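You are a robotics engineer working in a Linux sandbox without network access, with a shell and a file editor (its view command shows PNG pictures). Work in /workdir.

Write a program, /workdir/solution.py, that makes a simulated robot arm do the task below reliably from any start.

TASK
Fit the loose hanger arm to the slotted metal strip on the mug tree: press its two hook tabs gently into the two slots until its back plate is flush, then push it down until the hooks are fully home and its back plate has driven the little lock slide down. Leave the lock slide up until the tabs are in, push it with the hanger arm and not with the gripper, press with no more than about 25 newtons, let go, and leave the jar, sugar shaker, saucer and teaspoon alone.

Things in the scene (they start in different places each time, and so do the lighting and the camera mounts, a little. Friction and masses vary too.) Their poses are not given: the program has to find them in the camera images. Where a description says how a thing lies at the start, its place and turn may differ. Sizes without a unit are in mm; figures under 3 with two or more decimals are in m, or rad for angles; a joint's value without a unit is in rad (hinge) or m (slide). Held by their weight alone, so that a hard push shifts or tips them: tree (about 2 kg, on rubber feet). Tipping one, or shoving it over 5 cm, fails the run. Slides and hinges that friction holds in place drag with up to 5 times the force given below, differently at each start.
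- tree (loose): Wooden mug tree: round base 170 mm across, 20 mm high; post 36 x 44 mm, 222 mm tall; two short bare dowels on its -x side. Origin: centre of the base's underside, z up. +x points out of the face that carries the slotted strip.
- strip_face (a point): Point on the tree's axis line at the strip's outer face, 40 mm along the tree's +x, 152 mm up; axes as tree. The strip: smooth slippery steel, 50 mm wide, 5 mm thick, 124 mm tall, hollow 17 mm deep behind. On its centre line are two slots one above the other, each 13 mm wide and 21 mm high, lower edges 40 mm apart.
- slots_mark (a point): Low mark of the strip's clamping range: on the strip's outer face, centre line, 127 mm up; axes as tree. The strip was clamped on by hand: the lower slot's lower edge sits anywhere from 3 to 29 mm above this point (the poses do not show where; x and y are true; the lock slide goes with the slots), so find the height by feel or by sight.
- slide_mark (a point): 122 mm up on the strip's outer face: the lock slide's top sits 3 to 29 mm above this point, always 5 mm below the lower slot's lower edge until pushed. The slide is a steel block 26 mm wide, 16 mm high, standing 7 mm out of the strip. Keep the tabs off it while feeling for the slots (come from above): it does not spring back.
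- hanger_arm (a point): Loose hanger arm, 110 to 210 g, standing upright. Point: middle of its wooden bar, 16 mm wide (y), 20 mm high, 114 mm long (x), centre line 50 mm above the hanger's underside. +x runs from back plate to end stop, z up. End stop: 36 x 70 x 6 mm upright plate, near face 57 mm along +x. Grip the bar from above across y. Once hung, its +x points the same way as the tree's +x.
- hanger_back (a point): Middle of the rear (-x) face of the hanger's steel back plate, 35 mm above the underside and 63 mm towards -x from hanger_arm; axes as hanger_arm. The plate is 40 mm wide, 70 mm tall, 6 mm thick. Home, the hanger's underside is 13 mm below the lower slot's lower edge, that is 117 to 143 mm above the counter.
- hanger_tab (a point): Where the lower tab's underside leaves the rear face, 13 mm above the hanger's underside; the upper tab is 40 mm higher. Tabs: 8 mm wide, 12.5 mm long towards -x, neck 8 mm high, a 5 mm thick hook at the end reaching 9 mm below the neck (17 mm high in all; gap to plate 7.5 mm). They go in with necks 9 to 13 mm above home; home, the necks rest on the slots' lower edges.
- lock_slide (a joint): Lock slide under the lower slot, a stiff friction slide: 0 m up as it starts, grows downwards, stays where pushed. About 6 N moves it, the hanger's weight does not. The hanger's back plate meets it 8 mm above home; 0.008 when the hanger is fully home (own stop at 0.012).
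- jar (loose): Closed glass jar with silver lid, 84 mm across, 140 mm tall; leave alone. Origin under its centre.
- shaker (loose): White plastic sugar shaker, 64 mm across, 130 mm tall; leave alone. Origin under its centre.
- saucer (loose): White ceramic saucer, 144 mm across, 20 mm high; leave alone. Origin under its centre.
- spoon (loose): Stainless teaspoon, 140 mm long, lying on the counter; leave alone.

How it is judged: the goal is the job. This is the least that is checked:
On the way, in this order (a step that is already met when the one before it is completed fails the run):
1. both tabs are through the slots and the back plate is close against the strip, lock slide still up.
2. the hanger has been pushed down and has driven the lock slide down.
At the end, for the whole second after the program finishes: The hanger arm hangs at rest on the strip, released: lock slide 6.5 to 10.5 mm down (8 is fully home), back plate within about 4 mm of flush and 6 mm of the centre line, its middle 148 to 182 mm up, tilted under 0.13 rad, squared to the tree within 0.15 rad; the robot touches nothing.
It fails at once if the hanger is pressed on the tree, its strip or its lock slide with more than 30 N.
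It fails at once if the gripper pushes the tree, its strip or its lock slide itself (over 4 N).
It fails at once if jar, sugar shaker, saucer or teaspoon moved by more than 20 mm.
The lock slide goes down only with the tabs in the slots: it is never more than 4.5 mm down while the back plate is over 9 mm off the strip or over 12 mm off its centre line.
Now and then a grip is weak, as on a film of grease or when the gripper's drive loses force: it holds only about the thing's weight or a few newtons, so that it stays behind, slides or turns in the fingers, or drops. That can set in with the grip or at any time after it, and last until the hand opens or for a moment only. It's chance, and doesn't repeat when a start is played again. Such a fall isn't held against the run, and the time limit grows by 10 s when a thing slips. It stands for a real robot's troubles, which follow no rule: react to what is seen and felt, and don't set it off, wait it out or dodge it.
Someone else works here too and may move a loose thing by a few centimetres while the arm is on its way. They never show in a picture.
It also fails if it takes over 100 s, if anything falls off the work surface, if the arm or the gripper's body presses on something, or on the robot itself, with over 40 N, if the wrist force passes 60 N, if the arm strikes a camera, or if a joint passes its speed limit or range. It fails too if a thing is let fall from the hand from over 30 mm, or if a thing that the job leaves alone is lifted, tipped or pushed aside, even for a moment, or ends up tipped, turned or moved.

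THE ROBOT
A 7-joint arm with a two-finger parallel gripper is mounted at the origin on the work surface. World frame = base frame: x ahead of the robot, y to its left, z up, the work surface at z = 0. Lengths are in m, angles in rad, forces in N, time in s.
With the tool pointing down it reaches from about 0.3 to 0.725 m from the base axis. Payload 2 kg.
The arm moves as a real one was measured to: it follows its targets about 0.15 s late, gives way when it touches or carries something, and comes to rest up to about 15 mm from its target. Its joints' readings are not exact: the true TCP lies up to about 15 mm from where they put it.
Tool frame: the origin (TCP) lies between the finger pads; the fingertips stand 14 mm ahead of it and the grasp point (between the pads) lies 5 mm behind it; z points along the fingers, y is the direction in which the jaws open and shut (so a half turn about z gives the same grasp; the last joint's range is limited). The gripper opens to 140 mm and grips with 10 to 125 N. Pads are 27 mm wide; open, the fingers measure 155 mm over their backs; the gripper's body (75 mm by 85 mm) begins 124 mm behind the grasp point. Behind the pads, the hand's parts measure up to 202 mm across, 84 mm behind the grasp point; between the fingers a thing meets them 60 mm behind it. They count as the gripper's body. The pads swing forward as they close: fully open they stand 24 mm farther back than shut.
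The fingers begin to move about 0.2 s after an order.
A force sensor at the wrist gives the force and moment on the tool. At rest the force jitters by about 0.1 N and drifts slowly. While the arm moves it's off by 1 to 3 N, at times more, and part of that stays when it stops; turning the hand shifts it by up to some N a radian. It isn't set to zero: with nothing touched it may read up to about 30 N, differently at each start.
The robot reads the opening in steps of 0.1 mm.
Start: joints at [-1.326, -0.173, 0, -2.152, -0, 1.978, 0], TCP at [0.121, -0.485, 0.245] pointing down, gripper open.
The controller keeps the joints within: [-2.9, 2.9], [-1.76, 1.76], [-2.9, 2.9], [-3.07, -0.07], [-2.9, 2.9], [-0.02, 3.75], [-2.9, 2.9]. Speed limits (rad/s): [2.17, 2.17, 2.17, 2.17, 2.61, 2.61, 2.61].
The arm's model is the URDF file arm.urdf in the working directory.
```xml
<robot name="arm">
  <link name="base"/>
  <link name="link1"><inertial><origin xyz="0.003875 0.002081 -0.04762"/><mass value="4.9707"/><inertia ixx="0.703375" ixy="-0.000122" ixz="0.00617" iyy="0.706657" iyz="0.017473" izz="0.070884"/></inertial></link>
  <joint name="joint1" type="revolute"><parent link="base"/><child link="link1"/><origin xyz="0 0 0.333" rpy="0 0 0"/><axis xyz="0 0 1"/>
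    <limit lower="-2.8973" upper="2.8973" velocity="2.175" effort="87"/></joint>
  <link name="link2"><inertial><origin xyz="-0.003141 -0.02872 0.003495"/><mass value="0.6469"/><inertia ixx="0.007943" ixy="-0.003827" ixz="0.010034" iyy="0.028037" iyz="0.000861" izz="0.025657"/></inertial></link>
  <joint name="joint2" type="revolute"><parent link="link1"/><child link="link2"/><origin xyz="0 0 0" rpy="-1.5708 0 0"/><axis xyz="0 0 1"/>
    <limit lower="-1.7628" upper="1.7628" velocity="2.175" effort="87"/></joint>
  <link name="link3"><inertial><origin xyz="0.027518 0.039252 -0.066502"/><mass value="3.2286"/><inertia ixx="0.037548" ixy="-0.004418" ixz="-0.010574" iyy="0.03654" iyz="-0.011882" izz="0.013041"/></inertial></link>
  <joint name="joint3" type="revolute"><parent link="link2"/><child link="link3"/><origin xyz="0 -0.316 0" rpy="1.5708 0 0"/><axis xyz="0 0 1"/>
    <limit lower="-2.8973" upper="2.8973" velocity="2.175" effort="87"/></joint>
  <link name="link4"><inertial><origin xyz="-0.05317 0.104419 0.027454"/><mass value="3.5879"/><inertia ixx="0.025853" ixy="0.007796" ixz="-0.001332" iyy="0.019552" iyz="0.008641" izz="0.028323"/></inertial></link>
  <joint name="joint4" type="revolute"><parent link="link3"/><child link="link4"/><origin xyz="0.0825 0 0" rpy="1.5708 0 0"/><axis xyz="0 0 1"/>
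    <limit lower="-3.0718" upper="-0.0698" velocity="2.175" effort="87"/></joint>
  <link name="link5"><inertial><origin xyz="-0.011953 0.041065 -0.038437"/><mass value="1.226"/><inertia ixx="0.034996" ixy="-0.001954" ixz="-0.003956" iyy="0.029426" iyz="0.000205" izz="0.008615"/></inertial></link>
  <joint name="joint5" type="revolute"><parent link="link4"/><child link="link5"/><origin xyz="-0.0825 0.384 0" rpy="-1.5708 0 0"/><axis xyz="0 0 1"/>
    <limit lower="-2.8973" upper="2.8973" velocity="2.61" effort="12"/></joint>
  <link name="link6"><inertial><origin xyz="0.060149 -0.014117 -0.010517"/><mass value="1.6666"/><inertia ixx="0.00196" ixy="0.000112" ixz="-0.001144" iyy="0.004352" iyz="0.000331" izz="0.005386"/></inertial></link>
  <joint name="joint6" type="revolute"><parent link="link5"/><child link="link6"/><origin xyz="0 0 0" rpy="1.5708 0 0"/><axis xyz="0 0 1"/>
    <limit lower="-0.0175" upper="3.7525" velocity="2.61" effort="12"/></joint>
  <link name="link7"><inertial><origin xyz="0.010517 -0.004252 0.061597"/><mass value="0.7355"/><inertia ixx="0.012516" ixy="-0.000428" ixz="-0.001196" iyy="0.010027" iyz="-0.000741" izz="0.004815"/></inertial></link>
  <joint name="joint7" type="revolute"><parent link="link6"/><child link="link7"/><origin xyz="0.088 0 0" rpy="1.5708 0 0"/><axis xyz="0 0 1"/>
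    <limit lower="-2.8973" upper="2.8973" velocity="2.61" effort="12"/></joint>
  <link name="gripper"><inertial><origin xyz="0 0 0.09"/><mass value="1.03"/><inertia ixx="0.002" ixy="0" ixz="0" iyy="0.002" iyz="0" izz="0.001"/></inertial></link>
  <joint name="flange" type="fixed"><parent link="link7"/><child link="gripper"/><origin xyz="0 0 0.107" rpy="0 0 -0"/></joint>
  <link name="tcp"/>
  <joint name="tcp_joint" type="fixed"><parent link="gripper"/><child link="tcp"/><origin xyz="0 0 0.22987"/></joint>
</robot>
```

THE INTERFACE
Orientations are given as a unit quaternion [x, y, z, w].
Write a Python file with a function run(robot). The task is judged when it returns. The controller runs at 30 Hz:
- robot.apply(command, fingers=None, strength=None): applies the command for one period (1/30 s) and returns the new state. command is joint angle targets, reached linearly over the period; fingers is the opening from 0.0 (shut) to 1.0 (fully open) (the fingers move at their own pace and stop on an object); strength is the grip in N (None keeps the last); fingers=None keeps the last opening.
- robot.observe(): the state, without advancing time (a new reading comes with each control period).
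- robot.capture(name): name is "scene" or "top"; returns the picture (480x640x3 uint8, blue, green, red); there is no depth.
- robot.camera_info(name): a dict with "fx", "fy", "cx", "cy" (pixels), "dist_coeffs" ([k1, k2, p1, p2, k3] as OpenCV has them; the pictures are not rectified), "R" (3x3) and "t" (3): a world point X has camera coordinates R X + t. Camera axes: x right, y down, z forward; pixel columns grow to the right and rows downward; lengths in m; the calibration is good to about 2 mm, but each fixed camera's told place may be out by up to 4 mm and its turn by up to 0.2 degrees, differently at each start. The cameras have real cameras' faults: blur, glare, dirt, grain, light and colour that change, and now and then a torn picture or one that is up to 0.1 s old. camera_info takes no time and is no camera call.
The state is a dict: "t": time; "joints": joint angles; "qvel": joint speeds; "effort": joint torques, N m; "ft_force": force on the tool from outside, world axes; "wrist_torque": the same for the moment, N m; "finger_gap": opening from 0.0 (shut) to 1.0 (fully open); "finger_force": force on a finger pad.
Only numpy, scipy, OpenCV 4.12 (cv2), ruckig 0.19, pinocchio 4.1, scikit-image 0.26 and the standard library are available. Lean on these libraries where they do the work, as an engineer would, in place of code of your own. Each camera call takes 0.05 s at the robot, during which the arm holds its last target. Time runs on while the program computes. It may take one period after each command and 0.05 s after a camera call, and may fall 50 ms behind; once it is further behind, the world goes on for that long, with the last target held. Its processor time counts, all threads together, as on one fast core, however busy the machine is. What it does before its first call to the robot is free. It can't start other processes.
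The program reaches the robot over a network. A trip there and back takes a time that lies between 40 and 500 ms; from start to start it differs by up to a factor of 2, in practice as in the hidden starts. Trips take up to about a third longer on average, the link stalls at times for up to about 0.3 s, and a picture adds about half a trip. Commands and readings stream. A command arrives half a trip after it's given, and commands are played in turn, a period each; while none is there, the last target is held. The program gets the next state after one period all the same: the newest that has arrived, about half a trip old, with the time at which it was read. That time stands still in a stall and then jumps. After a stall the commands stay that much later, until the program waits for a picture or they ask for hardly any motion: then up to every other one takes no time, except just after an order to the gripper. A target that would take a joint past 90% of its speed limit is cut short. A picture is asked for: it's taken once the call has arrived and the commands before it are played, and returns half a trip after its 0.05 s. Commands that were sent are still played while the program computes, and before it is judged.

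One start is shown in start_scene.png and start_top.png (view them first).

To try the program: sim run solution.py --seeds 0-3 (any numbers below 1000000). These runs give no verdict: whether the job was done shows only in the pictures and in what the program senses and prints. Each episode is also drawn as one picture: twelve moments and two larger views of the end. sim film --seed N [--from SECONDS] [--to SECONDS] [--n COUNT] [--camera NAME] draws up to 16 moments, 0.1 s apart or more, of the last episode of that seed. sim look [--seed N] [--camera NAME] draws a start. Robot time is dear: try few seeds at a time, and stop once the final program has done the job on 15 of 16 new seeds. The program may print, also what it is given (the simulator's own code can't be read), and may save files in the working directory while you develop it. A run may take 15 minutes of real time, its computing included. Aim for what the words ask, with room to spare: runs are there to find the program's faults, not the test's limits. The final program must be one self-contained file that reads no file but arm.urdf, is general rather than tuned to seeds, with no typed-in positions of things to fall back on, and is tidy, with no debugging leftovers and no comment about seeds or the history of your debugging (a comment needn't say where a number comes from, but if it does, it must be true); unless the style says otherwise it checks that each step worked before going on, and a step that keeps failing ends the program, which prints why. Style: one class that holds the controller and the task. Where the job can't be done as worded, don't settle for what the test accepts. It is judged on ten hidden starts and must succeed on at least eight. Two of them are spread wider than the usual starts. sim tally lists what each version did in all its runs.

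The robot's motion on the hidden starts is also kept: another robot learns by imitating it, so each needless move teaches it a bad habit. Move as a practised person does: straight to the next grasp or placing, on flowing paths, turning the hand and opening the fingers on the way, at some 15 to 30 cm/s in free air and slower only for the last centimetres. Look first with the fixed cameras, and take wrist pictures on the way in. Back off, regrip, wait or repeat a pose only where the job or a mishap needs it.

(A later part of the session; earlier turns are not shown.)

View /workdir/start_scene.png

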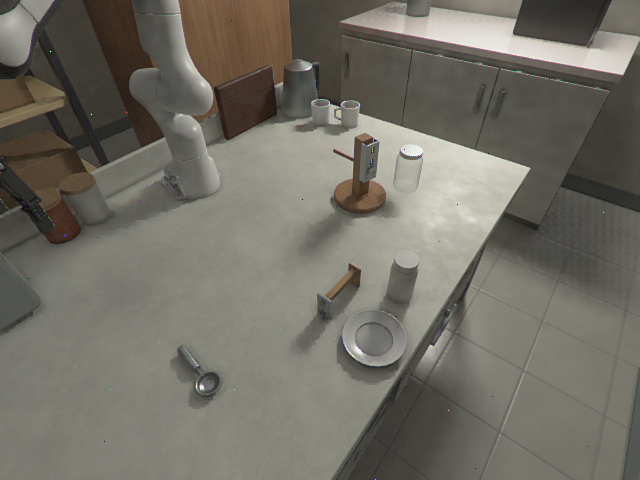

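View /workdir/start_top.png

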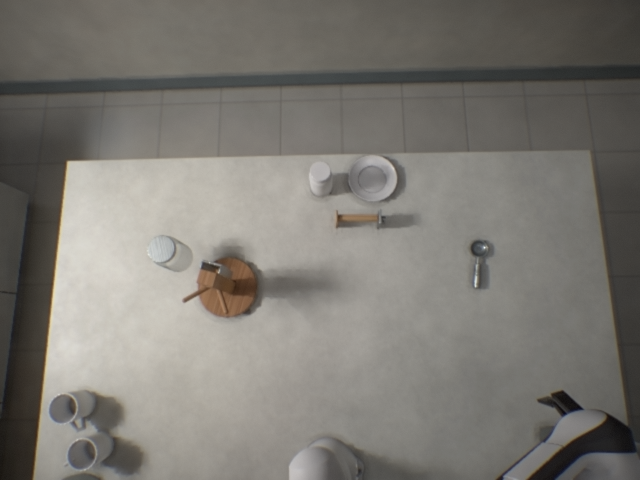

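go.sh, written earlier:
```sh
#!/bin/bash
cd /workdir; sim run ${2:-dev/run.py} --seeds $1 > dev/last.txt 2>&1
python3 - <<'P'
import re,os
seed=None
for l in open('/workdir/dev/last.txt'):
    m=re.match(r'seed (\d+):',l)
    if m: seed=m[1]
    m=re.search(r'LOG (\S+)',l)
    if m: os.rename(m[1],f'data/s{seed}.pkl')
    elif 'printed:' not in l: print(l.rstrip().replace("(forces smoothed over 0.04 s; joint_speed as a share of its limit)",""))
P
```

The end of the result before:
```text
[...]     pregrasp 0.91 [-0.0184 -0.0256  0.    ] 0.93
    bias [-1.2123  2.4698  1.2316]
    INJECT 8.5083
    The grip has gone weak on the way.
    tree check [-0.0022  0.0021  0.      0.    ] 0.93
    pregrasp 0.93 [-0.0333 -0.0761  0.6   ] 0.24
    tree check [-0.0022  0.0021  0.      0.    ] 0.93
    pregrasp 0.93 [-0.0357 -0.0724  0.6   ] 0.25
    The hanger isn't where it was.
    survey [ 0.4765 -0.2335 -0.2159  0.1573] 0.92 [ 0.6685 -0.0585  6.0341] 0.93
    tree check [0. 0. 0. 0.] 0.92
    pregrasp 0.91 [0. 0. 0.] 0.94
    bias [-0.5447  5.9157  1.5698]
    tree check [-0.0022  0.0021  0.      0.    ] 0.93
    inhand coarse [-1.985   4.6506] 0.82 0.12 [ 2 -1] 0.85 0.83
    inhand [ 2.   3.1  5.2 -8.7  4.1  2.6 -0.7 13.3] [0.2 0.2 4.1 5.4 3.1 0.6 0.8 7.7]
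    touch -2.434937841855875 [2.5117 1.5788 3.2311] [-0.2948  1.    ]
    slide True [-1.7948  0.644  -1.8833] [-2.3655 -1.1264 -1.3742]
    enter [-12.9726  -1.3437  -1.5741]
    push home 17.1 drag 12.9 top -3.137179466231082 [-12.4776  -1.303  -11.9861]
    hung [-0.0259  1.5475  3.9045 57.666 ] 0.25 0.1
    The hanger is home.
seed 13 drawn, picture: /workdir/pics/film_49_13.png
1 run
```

```bash
cd /workdir; sim film --seed 17 --from 11.8 --to 14.2 --n 12; sim film --seed 13 --from 8.5 --to 10 --n 8
```

```text
picture: /workdir/pics/part_0_17.png
picture: /workdir/pics/part_1_13.png
```

View /workdir/pics/part_0_17.png

View /workdir/pics/film_48_17.png

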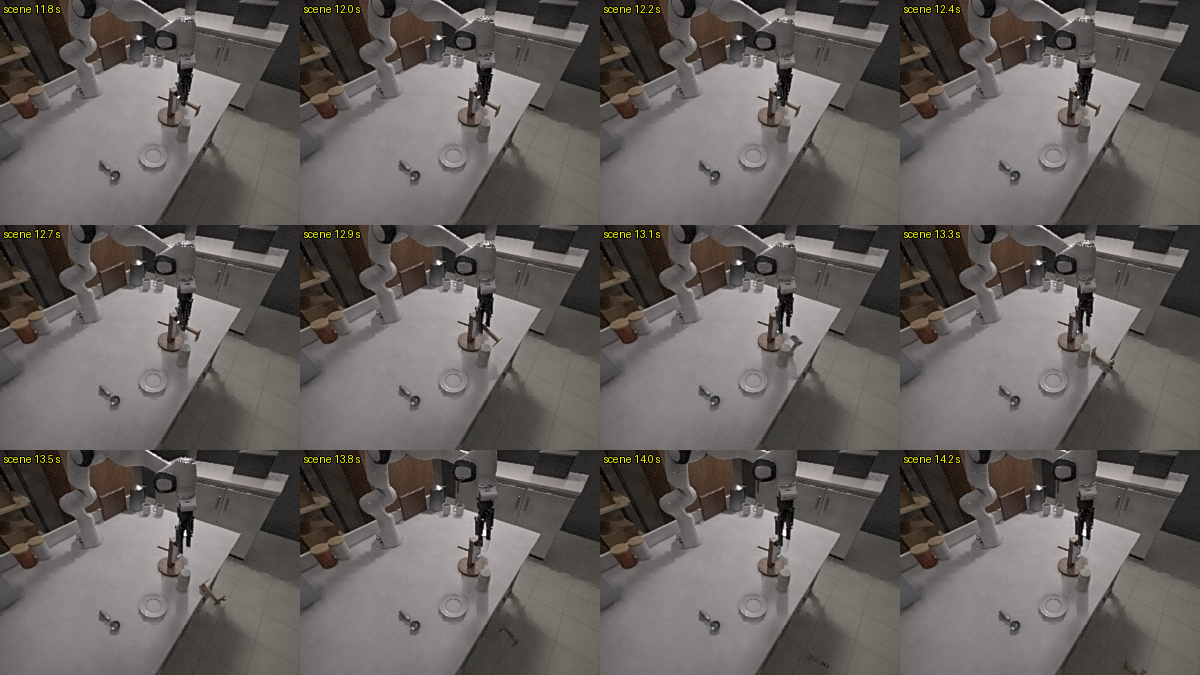

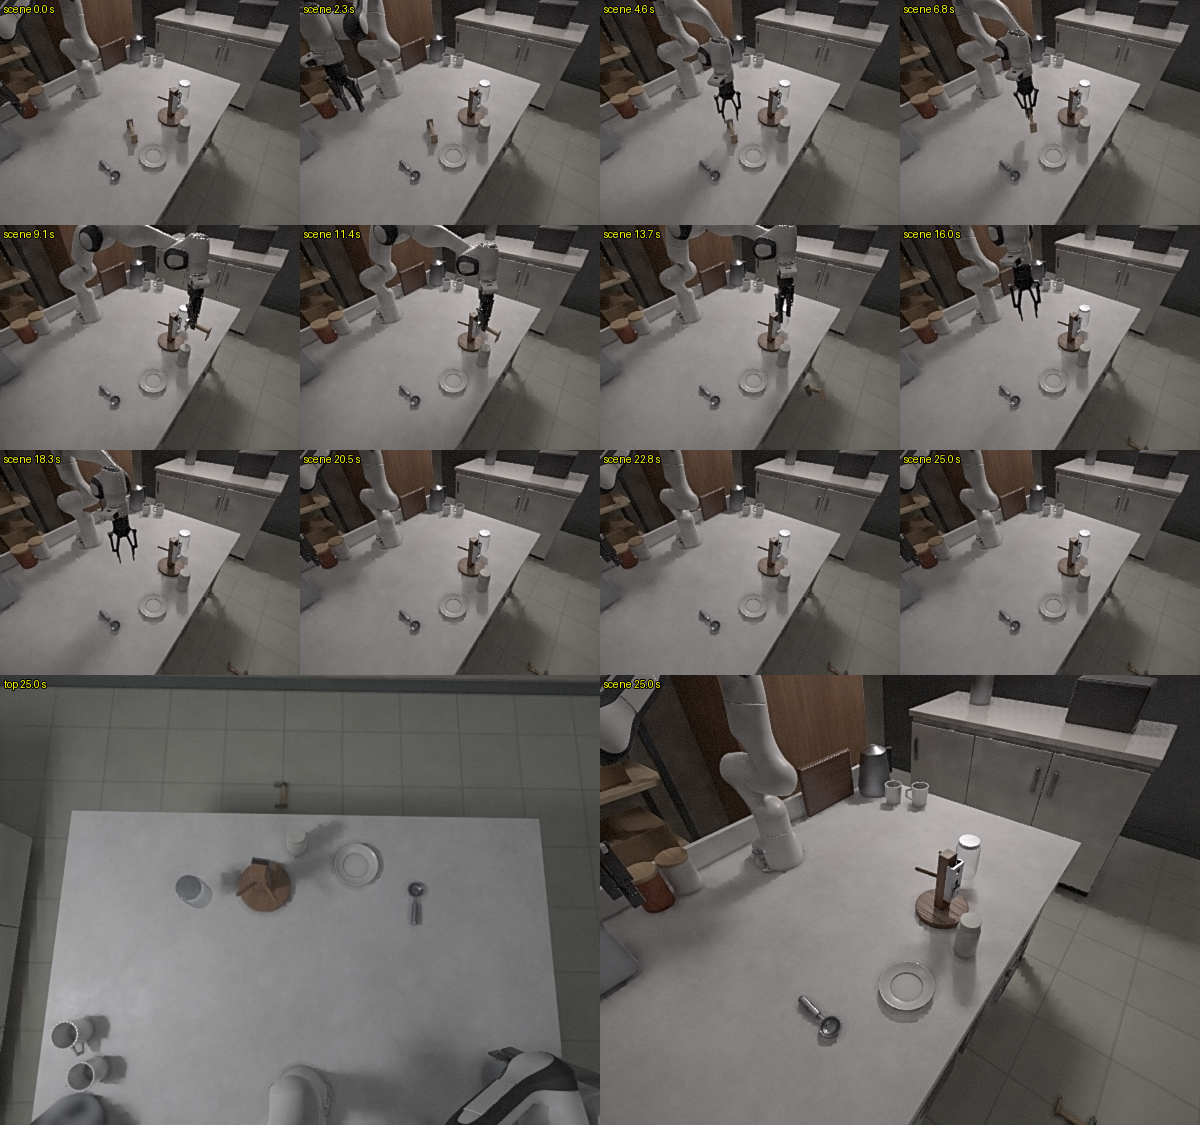

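```bash
cd /workdir; PYTHONPATH=dev python3 - <<'EOF'
from ed import Ed
e=Ed()
e.rep("ENTRY_ABOVE_HOME + 0.006 or not self.firm():","ENTRY_ABOVE_HOME + 0.006 or not self.holding():")
e.save()
EOF
cat > dev/rest.py <<'EOF'
import sys; sys.path.insert(0,'/workdir/dev')
import run as R, numpy as np
S=R.S
class P(S.HangerFitter):
    first=True
    def push_home(s):
        if not s.first: return super().push_home()
        s.first=False; aim=s.offset()
        while s.felt()[2]<2.: s.press(aim,(0,-.008),free=3)
        print('RESTING',s.offset()*1e3); return 'slipped',s.offset()[2]
def run(robot): R.run(robot,P)
EOF
dev/go.sh 9-11 dev/rest.py | grep -v -E "tree check|inhand|bias|survey"
```

```text
seed 9: ran (69.61 s, 3.62 s of it while the program computed)
  peaks : {'wrist_N': 5.59, 'joint_speed': 0.58}; upsets: ['hanger was moved 22 mm at 4.2 s']
    pregrasp 0.91 [-0.0186 -0.0091  0.    ] 0.9
    touch -1.8385664244476159 [2.1307 2.8138 3.2311] [-0.7314  1.    ]
    slide True [-1.2293  1.2134 -1.4303] [-2.0079 -2.5755  2.5384]
    enter [-11.7143  -2.5539   1.4818]
    RESTING [-11.7148  -2.6224  -1.7924]
    hung [ 0.0663  8.018   0.1336 44.7493] 0.08 0.87
    The hanger isn't on the strip.
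    pregrasp 0.94 [ 0.0276 -0.085   0.    ] 0.23
    pregrasp 0.94 [-0.0056 -0.1004  0.6   ] 0.31
    The hanger isn't where it was.
    pregrasp 0.86 [ 0.0017 -0.002   0.    ] 0.95
    The hanger has slipped in the fingers.
    pregrasp 0.84 [ 0.0016 -0.0054  0.    ] 0.91
    The hanger has slipped in the fingers.
    pregrasp 0.84 [-0.0002 -0.0067  0.15  ] 0.91
    The hanger has slipped in the fingers.
    pregrasp 0.85 [ 0.0086 -0.0034 -0.15  ] 0.89
    The hanger has slipped in the fingers.
    Traceback (most recent call last):
      File "/workdir/dev/run.py", line 22, in run
        try: task.run()
             ~~~~~~~~^^
      File "/workdir/solution.py", line 1174, in run
        raise RuntimeError("the hanger couldn't be brought into the slots")
    RuntimeError: the hanger couldn't be brought into the slots
seed 10: stopped at 38.82 s: the arm or the gripper's body pressed on something with over 40 N (gripper body on tree_c1) (38.82 s, 2.37 s of it while the program computed)
  peaks : {'wrist_N': 86.72, 'joint_speed': 1.08}
    pregrasp 0.89 [0. 0. 0.] 0.92
    touch -1.9772278059580901 [3.1199 2.5846 3.2311] [-0.6578  1.    ]
    slide True [-1.606   1.0877 -1.4255] [-2.2004  0.11    0.7875]
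    enter [-11.8385   0.3348   0.0337]
    RESTING [-12.0594   0.3463  -2.631 ]
    hung [-0.2494  4.6675 12.936  45.3858] 0.11 0.83
    The hanger isn't on the strip.
    pregrasp 0.91 [-0.0243  0.0127  0.6   ] 0.23
    pregrasp 0.91 [-0.0471  0.0488  0.45  ] 0.24
    The hanger isn't where it was.
    pregrasp 0.88 [-0.0016  0.003  -0.15  ] 0.82
    The hanger has slipped in the fingers.
seed 11: ran (73.63 s, 3.33 s of it while the program computed)
  peaks : {'wrist_N': 5.99, 'joint_speed': 0.61}
    pregrasp 0.91 [0. 0. 0.] 0.95
    touch -0.535407116295239 [2.7841 2.6551 3.2311] [-0.6806  1.    ]
    slide True [-0.415   0.3185 -0.4035] [-3.7644 -2.8818  2.885 ]
    enter [-11.6321  -1.4303   0.7622]
    RESTING [-12.3504  -1.437   -1.9892]
    hung [ 0.0556  1.8918 -0.1519 47.1889] 0.04 0.85
    The hanger isn't on the strip.
    pregrasp 0.92 [ 0.0323 -0.0588  0.3   ] 0.13
    pregrasp 0.92 [0.0325 0.0399 0.6   ] 0.14
    The hanger isn't where it was.
    pregrasp 0.87 [0. 0. 0.] 0.88
    The hanger has slipped in the fingers.
    pregrasp 0.86 [0.0055 0.0002 0.    ] 0.94
    The grip is weak; gripping again.
    The hanger has slipped in the fingers.
    pregrasp 0.86 [0.0039 0.003  0.    ] 0.94
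    The hanger has slipped in the fingers.
    pregrasp 0.86 [0.0118 0.0091 0.    ] 0.96
    The hanger has slipped in the fingers.
    Traceback (most recent call last):
      File "/workdir/dev/run.py", line 22, in run
        try: task.run()
             ~~~~~~~~^^
      File "/workdir/solution.py", line 1174, in run
        raise RuntimeError("the hanger couldn't be brought into the slots")
    RuntimeError: the hanger couldn't be brought into the slots
seed 9 drawn, picture: /workdir/pics/film_52_9.png
seed 10 drawn, picture: /workdir/pics/film_52_10.png
seed 11 drawn, picture: /workdir/pics/film_52_11.png
3 run
```

```bash
cd /workdir; grep -A45 "^seed 10" dev/last.txt | grep -E "survey|inhand|slipped" | head; grep -A45 "^seed 9" dev/last.txt | grep -E "survey|inhand|slipped" | head; sim film --seed 10 --from 32 --to 38.8 --n 12; python3 - <<'EOF'
import sys; sys.path.insert(0,'dev')
from an import *
ims=[]
for s in(9,11):
    d=load(s); idx=[i for i,p in enumerate(d['pics']) if p['by']=='survey'][2:4]; h=[p for p in d['pics'] if p['by']=='check_before_grasp'][3]['vars']['hanger']
    for i in idx: v=view(d,i); ims.append(overlay(v,S.standing_bodies(v,h),S.project(v,S.standing(h)[:3,3]),80,6))
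    f=[f for f in d['fits'] if len(f['p'])==8][1]; v=view(d,f['pic']); r=f['roi']; ims.append(overlay(v,f['bodies'],np.array([r[0]+r[2],r[1]+r[3]])/2,160,3))
sheet(ims,3)
EOF
```

View /workdir/pics/z.png

View /workdir/pics/part_2_10.png

```text
    survey [ 0.4481  0.0711 -0.3169  0.1562] 0.93 [ 0.512  -0.1677  0.5981] 0.94
    inhand coarse [-4.0789  1.728 ] 0.79 0.12 [ 2 -1] 0.87 0.86
    inhand [-0.5  0.4  0.7 -2.1 26.4  0.3 -0.1 12.9] [0.2 0.4 5.4 5.4 4.7 0.6 0.7 7.3]
    survey [ 0.448   0.0712 -0.3162  0.1561] 0.93 [0.7251 0.0739 2.9671] 0.84
    inhand coarse [-2.159   3.1037] 0.76 0.36 [2 6] 0.76 0.44
    inhand [ -3.   -0.7 -14.2  -2.7  44.4   4.  -12.8 332.2] [ 0.4  0.4  6.3  5.7  5.5  0.6  0.7 11.1]
    The hanger has slipped in the fingers.
    survey [ 0.5696  0.118  -0.4162  0.1463] 0.88 [ 0.5115 -0.2023  3.2416] 0.95
    inhand coarse [-3.4711  5.9056] 0.84 0.12 [ 0 -1] 0.89 0.89
    inhand [-4.   2.6  1.2 -9.  26.9 -4.2  2.1 10.1] [0.3 0.4 5.6 4.7 5.4 0.6 0.6 6.8]
    survey [ 0.3956 -0.216   0.2644  0.141 ] 0.93 [0.6184 0.0309 5.7596] 0.95
    inhand coarse [-2.0689  2.1104] 0.81 0.0 [3 0] 0.9 0.9
    inhand [  2.7   3.2   7.3 -14.2  55.2   3.1   2.7  -0.5] [0.2 0.2 4.3 6.1 4.  0.4 0.5 6.7]
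    survey [ 0.3954 -0.2159  0.2683  0.1409] 0.93 [ 0.6241 -0.1879  2.618 ] 0.83
    inhand coarse [0. 0.] 0.76 0.12 [6 8] 0.77 0.39
    inhand [  1.6  -3.2   9.7 -11.5  58.9   8.7 -25.3 163.7] [0.4 0.3 5.2 6.5 5.2 0.5 0.8 8.7]
    The hanger has slipped in the fingers.
    inhand coarse [0. 0.] 0.75 0.12 [4 7] 0.75 0.43
    inhand [  1.4  -3.4   7.9  -7.2  62.7   3.9 -24.  160.7] [0.4 0.3 5.2 6.6 5.3 0.5 0.8 9. ]
    The hanger has slipped in the fingers.
picture: /workdir/pics/part_2_10.png
```

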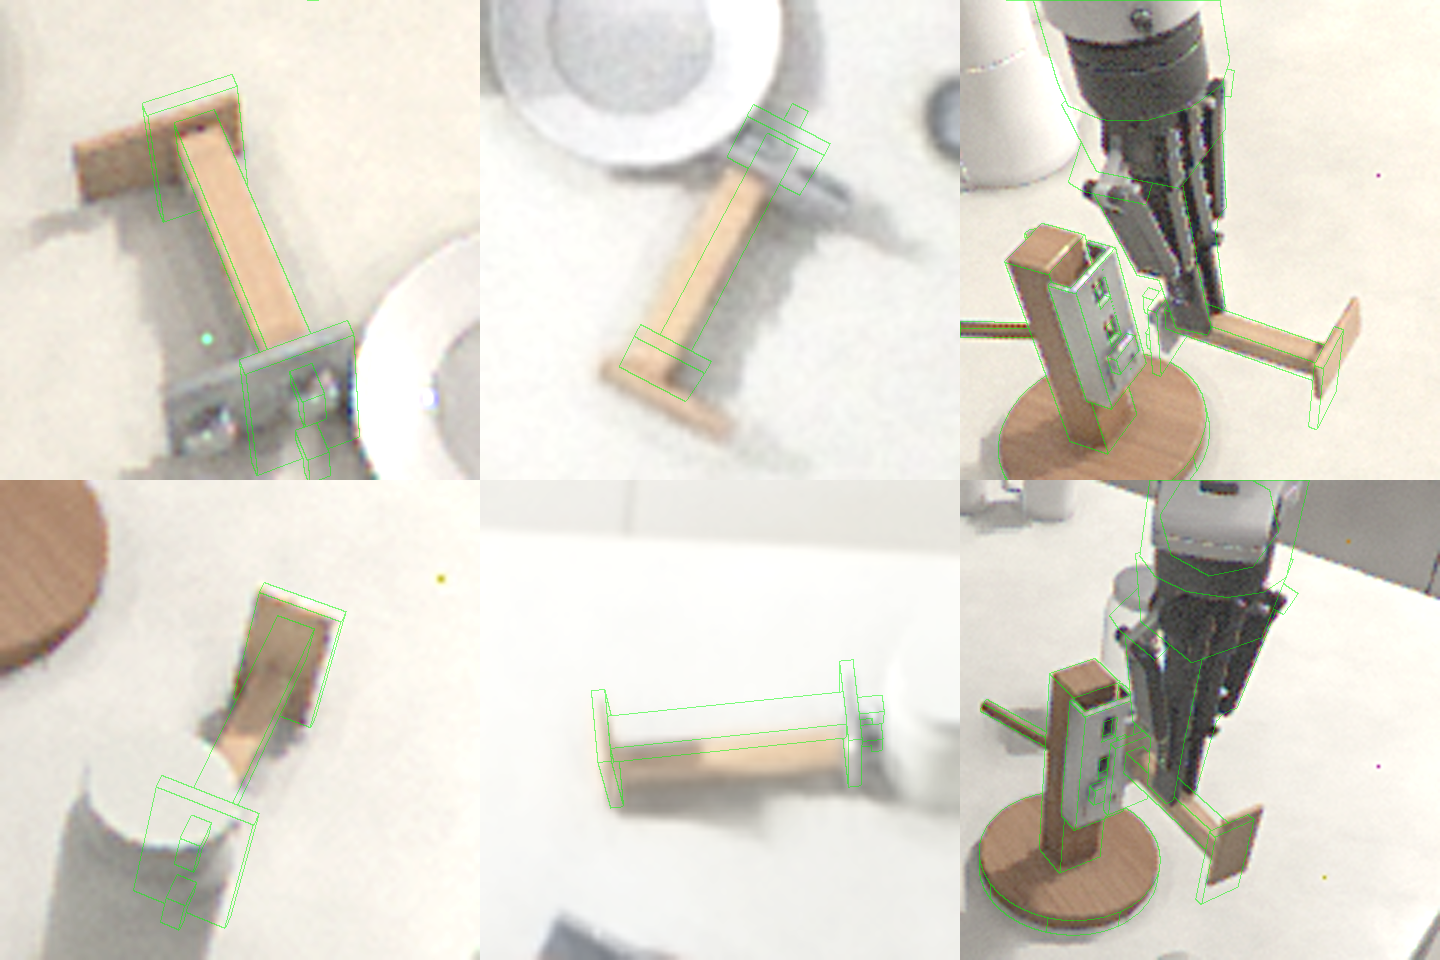

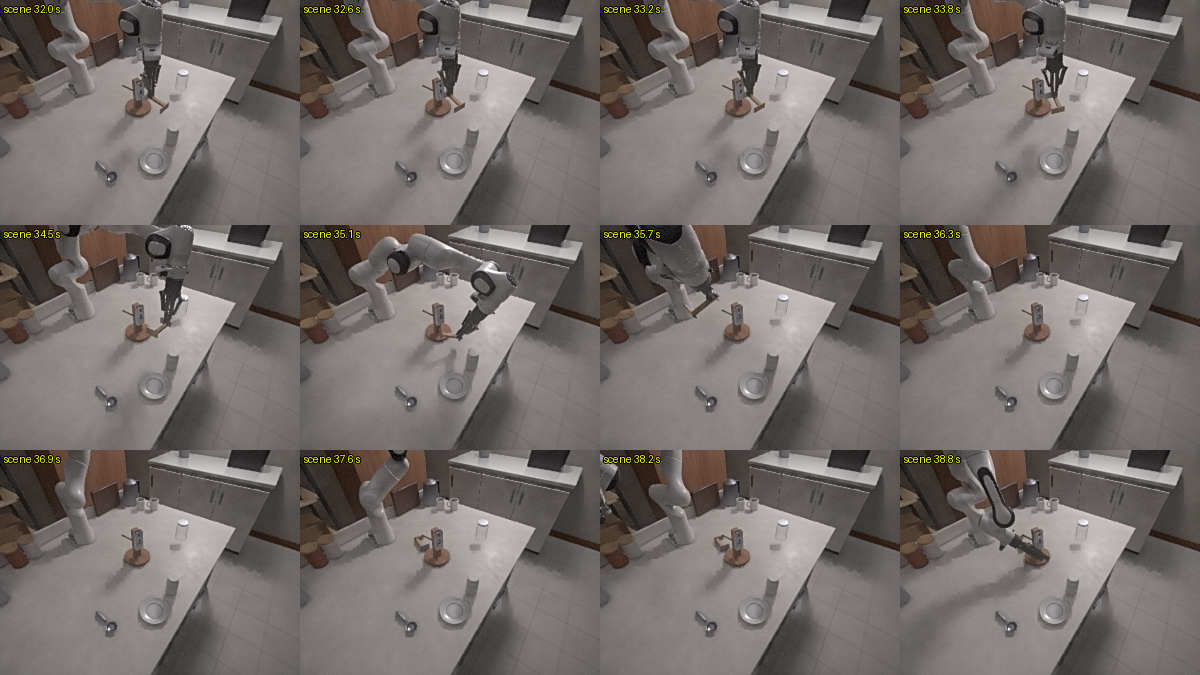

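```bash
cd /workdir && wc -l solution.py && sed -n 1,620p solution.py
```

```bash
cd /workdir && sed -n '620,$p' solution.py
```

```bash
cd /workdir && ls dev data pics; cat dev/go.sh dev/run.py dev/inject.py dev/inject.json dev/rest.py dev/ed.py; sim tally | tail -30
```

```text
1181 solution.py
"""Fit the hanger arm to the slotted strip of the mug tree.

Things are found by drawing their shapes and comparing the drawing with the pictures. The oblique "scene"
camera defines the working frame: it sees the fingers, the hanger and the strip in one picture, so its own
error and that of the joint readings drop out. What one camera can't tell, the place along its line of
sight, is found by feel: the tabs are laid on the strip above the slots and slid down until they drop in.
"""
from collections import deque

import cv2
import numpy as np
import pinocchio as pin
import ruckig
from scipy.interpolate import BSpline
from scipy.spatial.distance import cdist
from scipy.spatial.transform import Rotation

MM = 1e-3
DT = 1 / 30
AXES = np.eye(3)
UP = np.eye(6)[2]

# The arm: a joint spring plus a Cartesian spring at the flange, and dry friction (fitted to logged torques).
JOINT_SPRING = np.diag([40., 30, 50, 25, 35, 25, 10])
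JOINT_DAMPER = np.diag([4., 6, 5, 5, 3, 2, 1])
FLANGE_SPRING = np.diag([750.] * 3 + [15.] * 3)
FLANGE_DAMPER = np.diag([37.] * 3 + [2.] * 3)
FRICTION = np.array([[1.1, 0.1, 0.75, 1.3, 0.9, 0.85, 0.36], [-1.1, -3.0, -0.7, -0.3, -0.85, -0.8, -0.36]])
STROKE = 0.140
WRIST_RANGE = 2.79

# The hanger, in its own frame at the middle of the bar.
BAR_HEIGHT = 0.050
BAR_WIDTH = 0.016
BACK = 0.063
TAB_LENGTH = 0.0125
TAB_POINT = np.array([-BACK - TAB_LENGTH, 0, -0.0175])
GRIP_POINT = np.array([-0.024, 0, -0.006])
HANGER_WEIGHT = 1.6

# The fit. Heights are those of the bar.
STRIP_OUT = 0.040
SLOT_RANGE = (0.130, 0.156)
HOME_ABOVE_SLOT = 0.037
ENTRY_ABOVE_HOME = 0.011
LOCK_BELOW_ENTRY = 0.007
SLIDE_TRAVEL = 0.008
TOUCH_LATE = 0.0017  # measured: on average the strip is felt this much later than the pictures predict
HOVER_GAP = 0.035
CRUISE_HEIGHT = 0.215

OPENING = 0.45
GRIP_FORCE = 110.
PRESS_FORCE = 4.
PUSH_LIMIT = 24.5
BUMP_FORCE = 12.
TRIES = 3

# Searches for the slots: the height to touch at, and the levels and half width of the sweeps.
SEARCHES = ((0.008, MM * np.array([0, -3, 3, -6]), 0.006), (0.013, MM * np.arange(9, -13, -3), 0.009))

FINE = 4
LENS_BLUR = 0.65
GOOD_MATCH = 0.65
FAIR_MATCH = 0.55
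BIAS_AXES = np.diag([1, 1, 0.6])  # the joint readings are taken to be truer in height than sideways


# ---------------------------------------------------------------- geometry

def pose(position=(0, 0, 0), yaw=0., pitch=0., roll=0.):
    T = np.eye(4)
    T[:3, :3] = pin.rpy.rpyToMatrix(float(roll), float(pitch), float(yaw))
    T[:3, 3] = position
    return T


def nudged(T, shift, turn=(0, 0, 0)):
    """T shifted, and turned about its own origin, both in world axes."""
    T = T.copy()
    T[:3, 3] += shift
    T[:3, :3] = pin.exp3(np.asarray(turn, float)) @ T[:3, :3]
    return T


def difference(A, B):
    return np.r_[A[:3, 3] - B[:3, 3], pin.log3(A[:3, :3] @ B[:3, :3].T)]


def relative(A, B):
    """B in the frame A."""
    return np.linalg.solve(A, B)


def carry(T, points):
    return np.asarray(points) @ T[:3, :3].T + T[:3, 3]


def lattice(xs, ys, zs):
    return np.array([[x, y, z] for x in xs for y in ys for z in zs], float)


def wrap(angle):
    return (angle + np.pi) % (2 * np.pi) - np.pi


def azimuth(position):
    return np.arctan2(position[1], position[0])


def condition(mean, covariance, row, value, spread):
    """Update a Gaussian estimate p with the measurement row @ p = value."""
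    gain = covariance @ row / (row @ covariance @ row + spread ** 2)
    return mean + gain * (value - row @ mean), covariance - np.outer(gain, row @ covariance)


def tool_pose(x):
    """Pose of the tool from (x, y, z, yaw, pitch, roll); with no pitch and roll it points down."""
    return pose(x[:3], x[3], x[4], x[5] + np.pi)


def tool_coordinates(T, near=None):
    """The inverse of tool_pose. The yaw is taken near the given one, or else near straight outward."""
    roll, pitch, yaw = pin.rpy.matrixToRpy(T[:3, :3] * [1, -1, -1])
    near = azimuth(T[:3, 3]) if near is None else near
    return np.r_[T[:3, 3], near + wrap(yaw - near), pitch, roll]


def stretch(T):
    """Distance from shoulder to wrist with the tool at T; the elbow is straight at 0.72 m."""
    wrist = carry(T, [0, 0, -0.337]) - [0, 0, 0.333]
    outward = wrist - T[:3, 2] * (wrist @ T[:3, 2])
    return np.linalg.norm(wrist - 0.088 * outward / np.linalg.norm(outward))


def flowing_path(corners, radii):
    """Points along a polyline with rounded corners, and the distance to each (turning counts as distance)."""
    corners, radii = np.asarray(corners, float), [np.inf, *radii, np.inf]
    control = [corners[0]]
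    for a, b, radius_a, radius_b in zip(corners, corners[1:], radii, radii[1:]):
        shares = 2 * np.array([radius_a, radius_b]) / max(np.linalg.norm(b[:3] - a[:3]), MM)
        if shares[shares < 1].sum() < 0.95:
            control += [a + (b - a) * share for share in (shares[0], 1 - shares[1]) if 0 < share < 1]
        control.append(b)
    degree = min(2, len(control) - 1)
    knots = np.r_[[0] * degree, np.linspace(0, 1, len(control) - degree + 1), [1] * degree]
    points = BSpline(knots, np.array(control), degree)(np.linspace(0, 1, 600))
    steps = np.linalg.norm(np.diff(points, axis=0) * [1, 1, 1, 0.2, 0.2, 0.2], axis=1)
    return points, np.r_[0, np.cumsum(steps + 1e-9)]


def along(path, distances):
    points, distance = path
    return np.column_stack([np.interp(distances, distance, column) for column in points.T])


def timing(length, speed, end_speed=0.):
    """Distance covered by the end of each control period of a jerk-limited move."""
    move = ruckig.InputParameter(1)
    move.target_position, move.target_velocity = [length], [end_speed]
    move.max_velocity, move.max_acceleration, move.max_jerk = [speed], [0.7], [3.5]
    trajectory = ruckig.Trajectory(1)
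    ruckig.Ruckig(1).calculate(move, trajectory)
    count = max(int(np.ceil(trajectory.duration / DT)), 1)
    return [trajectory.at_time(t)[0][0] for t in np.linspace(0, trajectory.duration, count + 1)[1:]]


# ---------------------------------------------------------------- shapes (mm)
# A face is (corners, shade, place). Faces of one shade have one colour; the place sets the drawing order.
# Shades named "wood" are wood-coloured, and those named "ignore" cover what is left out of the comparison.

def box(name, x, y, z):
    corners = lattice(x, y, z)
    sides = ([0, 1, 3, 2], [4, 6, 7, 5], [0, 4, 5, 1], [2, 3, 7, 6], [0, 2, 6, 4], [1, 5, 7, 3])
    return [(corners[side], f"{name} {i}", corners.mean(0)) for i, side in enumerate(sides)]


def rod(name, start, end, radius, sides, shades):
    start, end = np.array(start, float), np.array(end, float)
    frame = Rotation.align_vectors([end - start], [[0, 0, 1]])[0]
    angles = np.linspace(0, 2 * np.pi, sides + 1)
    ring = frame.apply(radius * np.c_[np.cos(angles), np.sin(angles), 0 * angles])
    place = (start + end) / 2
    wall = [([start + ring[i], start + ring[i + 1], end + ring[i + 1], end + ring[i]],
             f"{name} {i * shades // sides}", place) for i in range(sides)]
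    return wall + [([end, *(end + ring[i:i + 3])], f"{name} end", place) for i in range(0, sides, 2)]


def link(name, start, end, thickness, width):
    """A bar between two (y, z) points, with its thickness at either end, and its width along x."""
    start, end = np.array(start, float), np.array(end, float)
    side = (end - start)[::-1] * [-1, 1] / np.linalg.norm(end - start) / 2
    outline = [start - side * thickness[0], end - side * thickness[1], end + side * thickness[1],
               start + side * thickness[0]]
    back, front = (np.c_[[x] * 4, outline] for x in (-width / 2, width / 2))
    quads = [front, back[::-1]] + [[back[i - 1], back[i], front[i], front[i - 1]] for i in range(4)]
    return [(quad, name, (0, 0, 0)) for quad in quads]


def solid(faces):
    quads = np.array([face[0] for face in faces], float) * MM
    names, shade = np.unique([face[1] for face in faces], return_inverse=True)
    return dict(quads=quads, normals=np.cross(quads[:, 2] - quads[:, 0], quads[:, 3] - quads[:, 1]),
                places=np.array([face[2] for face in faces], float) * MM, shade=shade, names=names.tolist())


def hanger_shape():
    faces = box("wood bar", (-57, 57), (-8, 8), (-10, 10)) + box("wood stop", (57, 63), (-18, 18), (-50, 20))
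    faces += box("plate", (-63, -57), (-20, 20), (-50, 20))
    for z in (-37, 3):
        faces += box("tab", (-70.5, -63), (-4, 4), (z, z + 8)) + box("tab", (-75.5, -70.5), (-4, 4), (z - 9, z + 8))
    return solid(faces)


def strip_shape():
    """The strip with its lock slide; the origin is on its face, at the lower slot's lower edge."""
    height = (-51, 73)
    faces = [([[-5, -9, -2], [-5, 9, -2], [-5, 9, 63], [-5, -9, 63]], "hollow", (-6, 0, 0))]
    for y, inward in (((-25, -22), "steel 3"), ((22, 25), "steel 2")):
        faces += [(corners, "inside" if shade == inward else shade, place)
                  for corners, shade, place in box("steel", (-22, -5), y, height)]
    for y in ((-25, -6.5), (6.5, 25)):
        faces += box("steel", (-5, 0), y, height)
    for z in ((height[0], 0), (21, 40), (61, height[1])):
        faces += box("steel", (-5, 0), (-6.5, 6.5), z)
    return solid(faces + box("slide", (0, 7), (-13, 13), (-21, -5)))


def finger_shape(gap):
    """The finger on the tool's +y side with its parallel linkage, in the tool frame."""
    angle = np.arcsin(gap / 0.2 - 0.049)
    arm = 100 * np.array([np.sin(angle), np.cos(angle)])
    inner, outer = np.array([12, -158]), np.array([30, -163])
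    knuckle = outer + 27.5 * np.array([np.sin(angle + 0.94), np.cos(angle + 0.94)])
    pad, tip = gap / 2 / MM, arm[1] - 86
    return solid(link("finger", inner, inner + arm * 1.03, (9.5, 9.5), 29)
                 + link("finger", knuckle, outer + arm * 1.05, (9.5, 9.5), 25)
                 + link("finger", inner + arm, outer + arm, (11, 11), 23.5)
                 + link("finger", (pad + 6.2, tip - 67), (pad + 3, tip), (12.4, 6), 23.5)
                 + link("ignore", outer, knuckle + 0.3 * (knuckle - outer), (16, 16), 40))


HANGER = hanger_shape()
STRIP = strip_shape()
BASE = solid(rod("wood base", (0, 0, 0), (0, 0, 20), 85, 40, 8))
POST = solid(box("wood post", (-18, 18), (-22, 22), (20, 222))
             + rod("wood left", (-18, 15, 146), (-67.5, 56.5, 169), 5.5, 8, 4)
             + rod("wood right", (-18, -15, 146), (-67.5, -56.5, 169), 5.5, 8, 4))
WRIST = solid(rod("ignore", (0, 0, -400), (0, 0, -185), 48, 12, 1) + link("ignore", (0, -185), (0, -130), (85, 60), 55)
              + rod("ignore", (0, 0, -255), (64, 64, -255), 32, 8, 1))

# Outline points for keeping clear of the tree, in the frames of the tree, the tool and the hanger.
TREE_POINTS = MM * np.vstack([lattice((-18, 11, 40), (-25, 0, 25), np.linspace(80, 229, 7)),
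                              lattice([-45], (-38, 38), [160]), lattice([-72], (-60, 60), [172])])
HAND_POINTS = MM * np.vstack([lattice((-14, 14), (-y, 0, y), [z])
                              for y, z in ((35, 14), (42, -20), (55, -55), (70, -100), (75, -150))])
HANGER_POINTS = MM * np.vstack([lattice((-63, 63), (-20, 20), (-50, -15, 20)), lattice([-75], [0], (-46, 11)),
                                lattice((-30, 0, 30), [0], (-10, 10))])


def strip_pose(tree):
    """A tree is (x, y, yaw, height of the lower slot's lower edge)."""
    return pose((*tree[:2], 0), tree[2]) @ pose((STRIP_OUT, 0, tree[3]))


def standing(hanger):
    """Pose of a hanger that stands on the counter at (x, y, yaw)."""
    return pose((*hanger[:2], BAR_HEIGHT), hanger[2])


def tree_bodies(view, tree):
    T = pose((*tree[:2], 0), tree[2])
    upper = [(POST, T), (STRIP, strip_pose(tree))]
    return [(BASE, T)] + (upper if (view["eye"] - T[:3, 3]) @ T[:3, 0] > 0 else upper[::-1])


def standing_bodies(view, hanger):
    return [(HANGER, standing(hanger))]


def hand_bodies(view, tool, finger, between=()):
    """The far finger, what lies between the fingers, the near finger and the wrist."""
    far, near = (finger, tool), (finger, tool * [-1, -1, 1, 1])
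    if (view["eye"] - tool[:3, 3]) @ tool[:3, 1] > 0:
        far, near = near, far
    return [far, *between, near, (WRIST, tool)]


def far_to_near(view, *groups):
    groups = sorted(groups, key=lambda group: -np.linalg.norm(group[0][1][:2, 3] - view["eye"][:2]))
    return [body for group in groups for body in group]


def ignored(bodies):
    return [(dict(shape, names=["ignore"], shade=0 * shape["shade"]), T) for shape, T in bodies]


# ---------------------------------------------------------------- vision

def make_view(info, image):
    """A picture with its camera, and maps of how dark each pixel is and how much redder than its surroundings."""
    view = {key: np.asarray(value, float) for key, value in info.items()}
    smooth = cv2.GaussianBlur(image.astype(np.float32), (0, 0), 0.7) + 8
    red = np.log(smooth[..., 2] / smooth[..., 0])
    small = cv2.resize(np.clip(red * 200 + 128, 0, 255).astype(np.uint8), None, fx=0.25, fy=0.25,
                       interpolation=cv2.INTER_AREA)
    around = (cv2.resize(cv2.medianBlur(small, 41).astype(np.float32), red.shape[::-1]) - 128) / 200
    return dict(view, eye=-view["R"].T @ view["t"], image=image, wood=red - around, finger=-np.log(smooth[..., 2]))


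def project(view, points):
    c = points @ view["R"].T + view["t"]
    x, y = c[..., 0] / c[..., 2], c[..., 1] / c[..., 2]
    k1, k2, p1, p2, k3 = view["dist_coeffs"]
    r = x * x + y * y
    radial = 1 + r * (k1 + r * (k2 + r * k3))
    return np.stack([view["fx"] * (x * radial + 2 * p1 * x * y + p2 * (r + 2 * x * x)) + view["cx"],
                     view["fy"] * (y * radial + 2 * p2 * x * y + p1 * (r + 2 * y * y)) + view["cy"]], -1)


def shift_for(view, point, pixels, axes=AXES[:2]):
    """The least shift of a point along the axes that moves its image by so many pixels."""
    slope = (project(view, point + axes * MM) - project(view, point)).T / MM
    return np.linalg.pinv(slope) @ pixels @ axes


def window(view, bodies, margin):
    pixels = np.vstack([project(view, carry(T, shape["quads"].reshape(-1, 3))) for shape, T in bodies])
    size = np.array(view["image"].shape[1::-1])
    low = np.clip(pixels.min(0) - margin, 0, size - 2 * margin).astype(int)
    high = np.clip(pixels.max(0) + margin, low + 2 * margin, size).astype(int)
    return (*low.tolist(), *high.tolist())


def draw(view, bodies, roi):
    """Shade numbers of the bodies (shape, pose), drawn in the order given, FINE times finer than the picture."""
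    x0, y0, x1, y1 = roi
    canvas = np.zeros(((y1 - y0) * FINE, (x1 - x0) * FINE), np.uint8)
    first = 1
    for shape, T in bodies:
        eye = (view["eye"] - T[:3, 3]) @ T[:3, :3]
        seen = np.flatnonzero(((eye - shape["quads"][:, 0]) * shape["normals"]).sum(1) > 0)
        seen = seen[np.lexsort(-np.abs(shape["places"][seen] - eye).T[::-1])]
        pixels = (project(view, carry(T, shape["quads"][seen])) - (x0, y0) + 0.5) * FINE - 0.5
        for quad, shade in zip(np.round(pixels * 16).astype(np.int32), (shape["shade"][seen] + first).tolist()):
            cv2.fillConvexPoly(canvas, quad, shade, cv2.LINE_8, 4)
        first += len(shape["names"])
    return canvas


def paint(canvas, colours):
    return cv2.resize(np.take(colours, canvas, 0), None, fx=1 / FINE, fy=1 / FINE, interpolation=cv2.INTER_AREA)


def shades_named(bodies, word):
    return np.array([False] + [name.startswith(word) for shape, _ in bodies for name in shape["names"]], np.float32)


def band_pass(picture, fine, wide):
    picture = cv2.GaussianBlur(picture, (0, 0), fine) if fine else picture
    return picture - cv2.GaussianBlur(picture, (0, 0), wide)


def robust_regression(A, seen):
    """Solution, residual and weights (inverse variances) of A @ x = seen, with outliers played down."""
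    weight = np.ones(len(seen))
    for _ in range(3):
        solution = np.linalg.solve(A.T * weight @ A + 0.01 * np.eye(A.shape[1]), A.T @ (weight * seen))
        residual = seen - A @ solution
        noise = 2 * np.median(residual ** 2) + 0.3
        weight = 1 / (1 + residual ** 2 / (6 * noise))
    return solution, residual, weight / noise


def coverage(canvas, count):
    """For each pixel, the share of it that each of `count` shades takes up."""
    h, w = canvas.shape[0] // FINE, canvas.shape[1] // FINE
    pixel = (np.arange(h * FINE) // FINE * w)[:, None] + np.arange(w * FINE) // FINE
    shares = np.bincount((pixel * count + canvas).ravel(), minlength=h * w * count)
    return shares.reshape(h, w, count).astype(np.float32) / FINE ** 2


def planes(view, roi):
    """Brightness and redness of a part of the picture, each with the blur that removes its artefacts."""
    image = view["image"][roi[1]:roi[3], roi[0]:roi[2]].astype(np.float32)
    return (image.mean(2), 0.), (image[..., 2] - image[..., 0], 1.1)


def misfit(view, bodies, roi):
    """How much of the picture's detail a drawing of the bodies leaves unexplained, on a log scale."""
    shares = coverage(draw(view, bodies, roi), len(shades_named(bodies, "")))
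    shares = np.ascontiguousarray(shares[..., np.flatnonzero(shares.sum((0, 1)))])
    A = band_pass(shares, 1.2, 5).reshape(-1, shares.shape[2]).astype(float)
    return sum(np.log(np.abs(robust_regression(A, band_pass(plane, 1, 5).ravel())[1]).mean())
               for plane, _ in planes(view, roi))


def fit(view, scene, start, spread, steps, blurs, roi):
    """Refine the parameters of scene(p) until its drawing matches the picture, from blurred to sharp.

    The colour of each shade is solved for along the way, and only edges count, so lighting doesn't matter.
    Returns the parameters and their covariance.
    """
    p, steps = np.array(start, float), np.asarray(steps, float)
    firmness = np.asarray(spread, float) ** -2
    covariance, square = np.diag(1 / firmness), np.ones((3, 3), np.uint8)
    for blur in blurs:
        bodies = scene(p)
        canvas, ignore = draw(view, bodies, roi), shades_named(bodies, "ignore")
        shares = coverage(canvas, len(ignore))
        near = cv2.dilate((shares[..., 0] < 1).astype(np.uint8), square, iterations=int(2 + blur)) > 0
        near &= cv2.dilate(shares @ ignore, square) == 0
        used = 1 + np.flatnonzero(shares.sum((0, 1))[1:])
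        if near.sum() < 50 or len(used) < 2:
            break

        wide = 2.5 + 1.5 * blur
        colours, channels = np.zeros((len(ignore), 2), np.float32), []
        for c, (plane, least_blur) in enumerate(planes(view, roi)):
            fine = np.hypot(blur, least_blur)
            soft = np.hypot(fine, LENS_BLUR)
            A = band_pass(np.ascontiguousarray(shares[..., used]), soft, wide)[near].astype(float)
            colours[used, c], residual, weight = robust_regression(A, band_pass(plane, fine, wide)[near])
            channels.append((soft, A, residual, weight / (25 * soft ** 2)))

        # The camera sharpens edges and lets the bright side bleed over; neither may pull on the parameters.
        drawing = cv2.GaussianBlur(paint(canvas, colours), (0, 0), 0.5)
        sharpening = cv2.Laplacian(drawing, -1)
        bleeding = np.hypot(cv2.Sobel(drawing, -1, 1, 0, ksize=1), cv2.Sobel(drawing, -1, 0, 1, ksize=1))
        slopes = [np.subtract(*(paint(draw(view, scene(p + sign * d), roi), colours) for sign in (1, -1)))
                  / float(2 * d.sum()) for d in np.diag(steps)]
        slopes = np.stack(slopes + [sharpening, bleeding], -1)
        information, pull = np.diag(firmness), firmness * (start - p)
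        for c, (soft, A, residual, weight) in enumerate(channels):
            J = band_pass(np.ascontiguousarray(slopes[:, :, c]), soft, wide)[near].astype(float)
            J, A = J[:, :-2], np.c_[A, J[:, -2:]]
            J = J - A @ np.linalg.solve(A.T * weight @ A + 1e-5 * np.eye(A.shape[1]), A.T * weight @ J)
            information = information + J.T * weight @ J
            pull = pull + J.T @ (weight * residual)
        covariance = np.linalg.inv(information)
        change = covariance @ pull
        p = p + 1.2 * change / max(1, np.abs(change / steps).max() / (4 + 4 * blur))
    return p, covariance


def match(view, kind, candidates, reach, cover=()):
    """Slide the "wood" or "finger" parts of each candidate over the picture by up to `reach` pixels.

    Returns each one's best shift in pixels and its correlation there. What `cover` hides doesn't count.
    """
    parts = [body for bodies in candidates for body in bodies if body[0]["names"] != ["ignore"]]
    x0, y0, x1, y1 = roi = window(view, [body for body in parts if shades_named([body], kind).any()], 6)
    seen = cv2.copyMakeBorder(view[kind], *[reach] * 4, cv2.BORDER_REPLICATE)[y0:y1 + 2 * reach, x0:x1 + 2 * reach]
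    seen = seen - seen.mean()
    free = draw(view, cover, (x0 - reach, y0 - reach, x1 + reach, y1 + reach))[::FINE, ::FINE] == 0
    free = cv2.erode(free.astype(np.float32), np.ones((5, 5)))

    def total(picture, kernel):
        return cv2.matchTemplate(picture, kernel, cv2.TM_CCORR)

    scores = []
    for bodies in candidates:
        canvas = draw(view, bodies, roi)
        model = cv2.GaussianBlur(paint(canvas, shades_named(bodies, kind)), (0, 0), 1)
        near = cv2.dilate((model > 0.3).astype(np.float32), np.ones((13, 13)))
        near *= paint(canvas, shades_named(bodies, "ignore")) == 0
        model *= near
        count, seen_sum, model_sum = total(free, near) + 1, total(free * seen, near), total(free, model)
        seen_power = total(free * seen ** 2, near) - seen_sum ** 2 / count
        model_power = total(free, model ** 2) - model_sum ** 2 / count
        scores.append((total(free * seen, model) - seen_sum * model_sum / count)
                      / np.sqrt(np.maximum(seen_power, 0.1) * np.maximum(model_power, 0.25 * (model ** 2).sum() + 1)))
    peaks = [cv2.minMaxLoc(score) for score in scores]
    return np.array([peak[3] for peak in peaks]) - reach, np.array([peak[1] for peak in peaks])


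def share_in_sight(view, bodies, cover):
    """The share of the bodies' wood that the cover doesn't overlap in the picture."""
    roi = window(view, bodies, 4)
    wood = shades_named(bodies, "wood")[draw(view, bodies, roi)]
    return wood[draw(view, cover, roi) == 0].sum() / max(wood.sum(), 1)


CELL = 0.004
COUNTER = np.stack(np.meshgrid(np.arange(0.15, 0.9, CELL), np.arange(-0.55, 0.55, CELL), indexing="ij"), -1)


def from_above(view, picture, height):
    pixels = project(view, np.dstack([COUNTER, np.full(COUNTER.shape[:2], height)])).astype(np.float32)
    return cv2.remap(picture, pixels[..., 0], pixels[..., 1], cv2.INTER_LINEAR)


def contrast(plan, inside, outside):
    return np.maximum(cv2.filter2D(plan, -1, inside / inside.sum() - outside / outside.sum()), 0)


def spot_tree(views):
    """Where both cameras see a wooden disc the size of the tree's base."""
    u = np.arange(-28, 29) * CELL
    r = np.hypot(u[:, None], u)
    score = np.prod([contrast(from_above(view, view["wood"], 0.02), r < 0.08, abs(r - 0.102) < 0.01)
                     for view in views], 0)
    return COUNTER[np.unravel_index(score.argmax(), score.shape)]


def spot_bar(views, covers, height):
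    """Where, and along which line, both cameras see a wooden bar at this height."""
    plans = []
    for view, cover in zip(views, covers):
        free = draw(view, cover, (0, 0, *view["wood"].shape[::-1]))[::FINE, ::FINE] == 0
        plans.append(from_above(view, view["wood"] * cv2.erode(free.astype(np.float32), np.ones((7, 7))), height))
    u = np.arange(-18, 19) * CELL
    angles = np.arange(0, np.pi, np.pi / 18)
    scores = []
    for a in angles:
        ahead, across = abs(u[:, None] * np.cos(a) + u * np.sin(a)), abs(u * np.cos(a) - u[:, None] * np.sin(a))
        bar, beside = (ahead < 0.056) & (across < 0.008), (ahead < 0.045) & (abs(across - 0.025) < 0.007)
        scene, top = (cv2.dilate(contrast(plan, bar, beside), np.ones((3, 3))) for plan in plans)
        scores.append((scene + 0.02) * (top + 0.005))
    index, *cell = np.unravel_index(np.argmax(scores), np.shape(scores))
    return np.r_[COUNTER[tuple(cell)], angles[index]]


def match_upright(views, bodies, guess, turns, reach, covers):
    """A thing on the counter near a guess (x, y, yaw, ...): roughly where each view has it, and the mean match."""
    guesses = np.array([np.r_[guess[:2], guess[2] + turn, guess[3:]] for turn in turns])
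    matches = [match(view, "wood", [bodies(view, g) for g in guesses], reach, cover)
               for view, cover in zip(views, covers)]
    scores = np.mean([scores for _, scores in matches], 0)
    best = scores.argmax()
    found = np.tile(guesses[best], (len(views), 1))
    for place, view, (shifts, _) in zip(found, views, matches):
        place[:3] += shift_for(view, np.r_[guess[:2], 0.06], shifts[best])
    return found, scores[best]


def fit_tree(view, tree, slot_spread, blurs, cover=()):
    return fit(view, lambda p: tree_bodies(view, p) + list(cover), tree, [0.01, 0.01, 0.3, slot_spread],
               [MM, MM, 0.02, MM], blurs, window(view, tree_bodies(view, tree), 9))[0]


def scan_slot_height(view, tree):
    """The tree with the strip at the height in its clamping range that explains the picture best."""
    trees = [np.r_[tree[:3], height] for height in np.linspace(SLOT_RANGE[0] - MM, SLOT_RANGE[1] + MM, 11)]
    roi = window(view, [(STRIP, strip_pose(t)) for t in trees], 4)
    return min(trees, key=lambda t: misfit(view, tree_bodies(view, t), roi))


def fit_standing(view, hanger, scene):
    return fit(view, lambda p: scene([(HANGER, standing(p))]), hanger, [0.01, 0.01, 0.3], [MM, MM, 0.02],
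               [2, 1, 1, 0, 0], window(view, [(HANGER, standing(hanger))], 9))[0]


# ---------------------------------------------------------------- the controller and the task

class HangerFitter:
    def __init__(self, robot):
        cv2.setNumThreads(1)
        self.model = pin.buildModelFromUrdf("arm.urdf")
        self.data = self.model.createData()
        self.tcp, self.flange = self.model.getFrameId("tcp"), self.model.getFrameId("gripper")
        self.robot = robot
        self.state = robot.observe()
        self.stale = False
        self.forces = deque([self.state["ft_force"]] * 2, 2)
        self.zero = self.state["ft_force"]

        self.q = np.array(self.state["joints"])
        self.target = self.rest = self.forward(self.q)
        self.sent = deque([(self.target, self.q)] * 30, 30)
        self.lags = [7]
        self.speed = np.zeros(7)
        self.sliding = np.zeros(7)
        self.friction = FRICTION.copy()
        self.trim = np.zeros(6)
        self.weight = 0.

        self.tree = None             # (x, y, yaw, slot height)
        self.hanger = None           # (x, y, yaw) where it stands or last stood
        self.bias = np.zeros(3)      # seen minus read position of the tool, in axes that turn with the arm
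        self.grip = None             # the tool as seen, in the hanger's frame
        self.held = None             # the tool as read, in the hanger's frame
        self.felt_shift = np.zeros(3)  # felt minus seen place of the slots, in the strip's axes
        self.doubt = None            # its covariance before anything is felt

    # ------------------------------------------------------------ kinematics and sensing

    def forward(self, q):
        pin.framesForwardKinematics(self.model, self.data, q)
        return self.data.oMf[self.tcp].homogeneous.copy()

    def jacobian(self, q, frame):
        return pin.computeFrameJacobian(self.model, self.data, q, frame, pin.LOCAL_WORLD_ALIGNED).copy()

    def inverse(self, T, q, rounds=3):
        """The joint angles near q that put the tool at T, with the elbow bent and the third joint left as it is."""
        for _ in range(rounds):
            J = self.jacobian(q, self.tcp) * [1, 1, 0, 1, 1, 1, 1]
            q = q + J.T @ np.linalg.solve(J @ J.T + 1e-4 * np.eye(6), difference(T, self.forward(q)))
            q[3] = min(q[3], -0.65)
        return q

    def wrist_angle(self, T):
        """The angle of the last joint with the tool at T."""
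        ahead = azimuth(T[:3, 3])
        return self.inverse(T, np.array([ahead, 0.3, 0, -2, 0, 2.3, ahead - tool_coordinates(T)[3]]), 10)[6]

    def tool(self):
        """The tool's pose according to the joint readings."""
        return self.forward(np.array(self.state["joints"]))

    def here(self):
        return tool_coordinates(self.target, self.q[0] - self.q[6])

    def bias_at(self, T):
        return pose(yaw=azimuth(T[:3, 3]))[:3, :3] @ self.bias

    def note_bias(self, read, seen):
        self.bias = (seen - read)[:3, 3] @ pose(yaw=azimuth(read[:3, 3]))[:3, :3]
```

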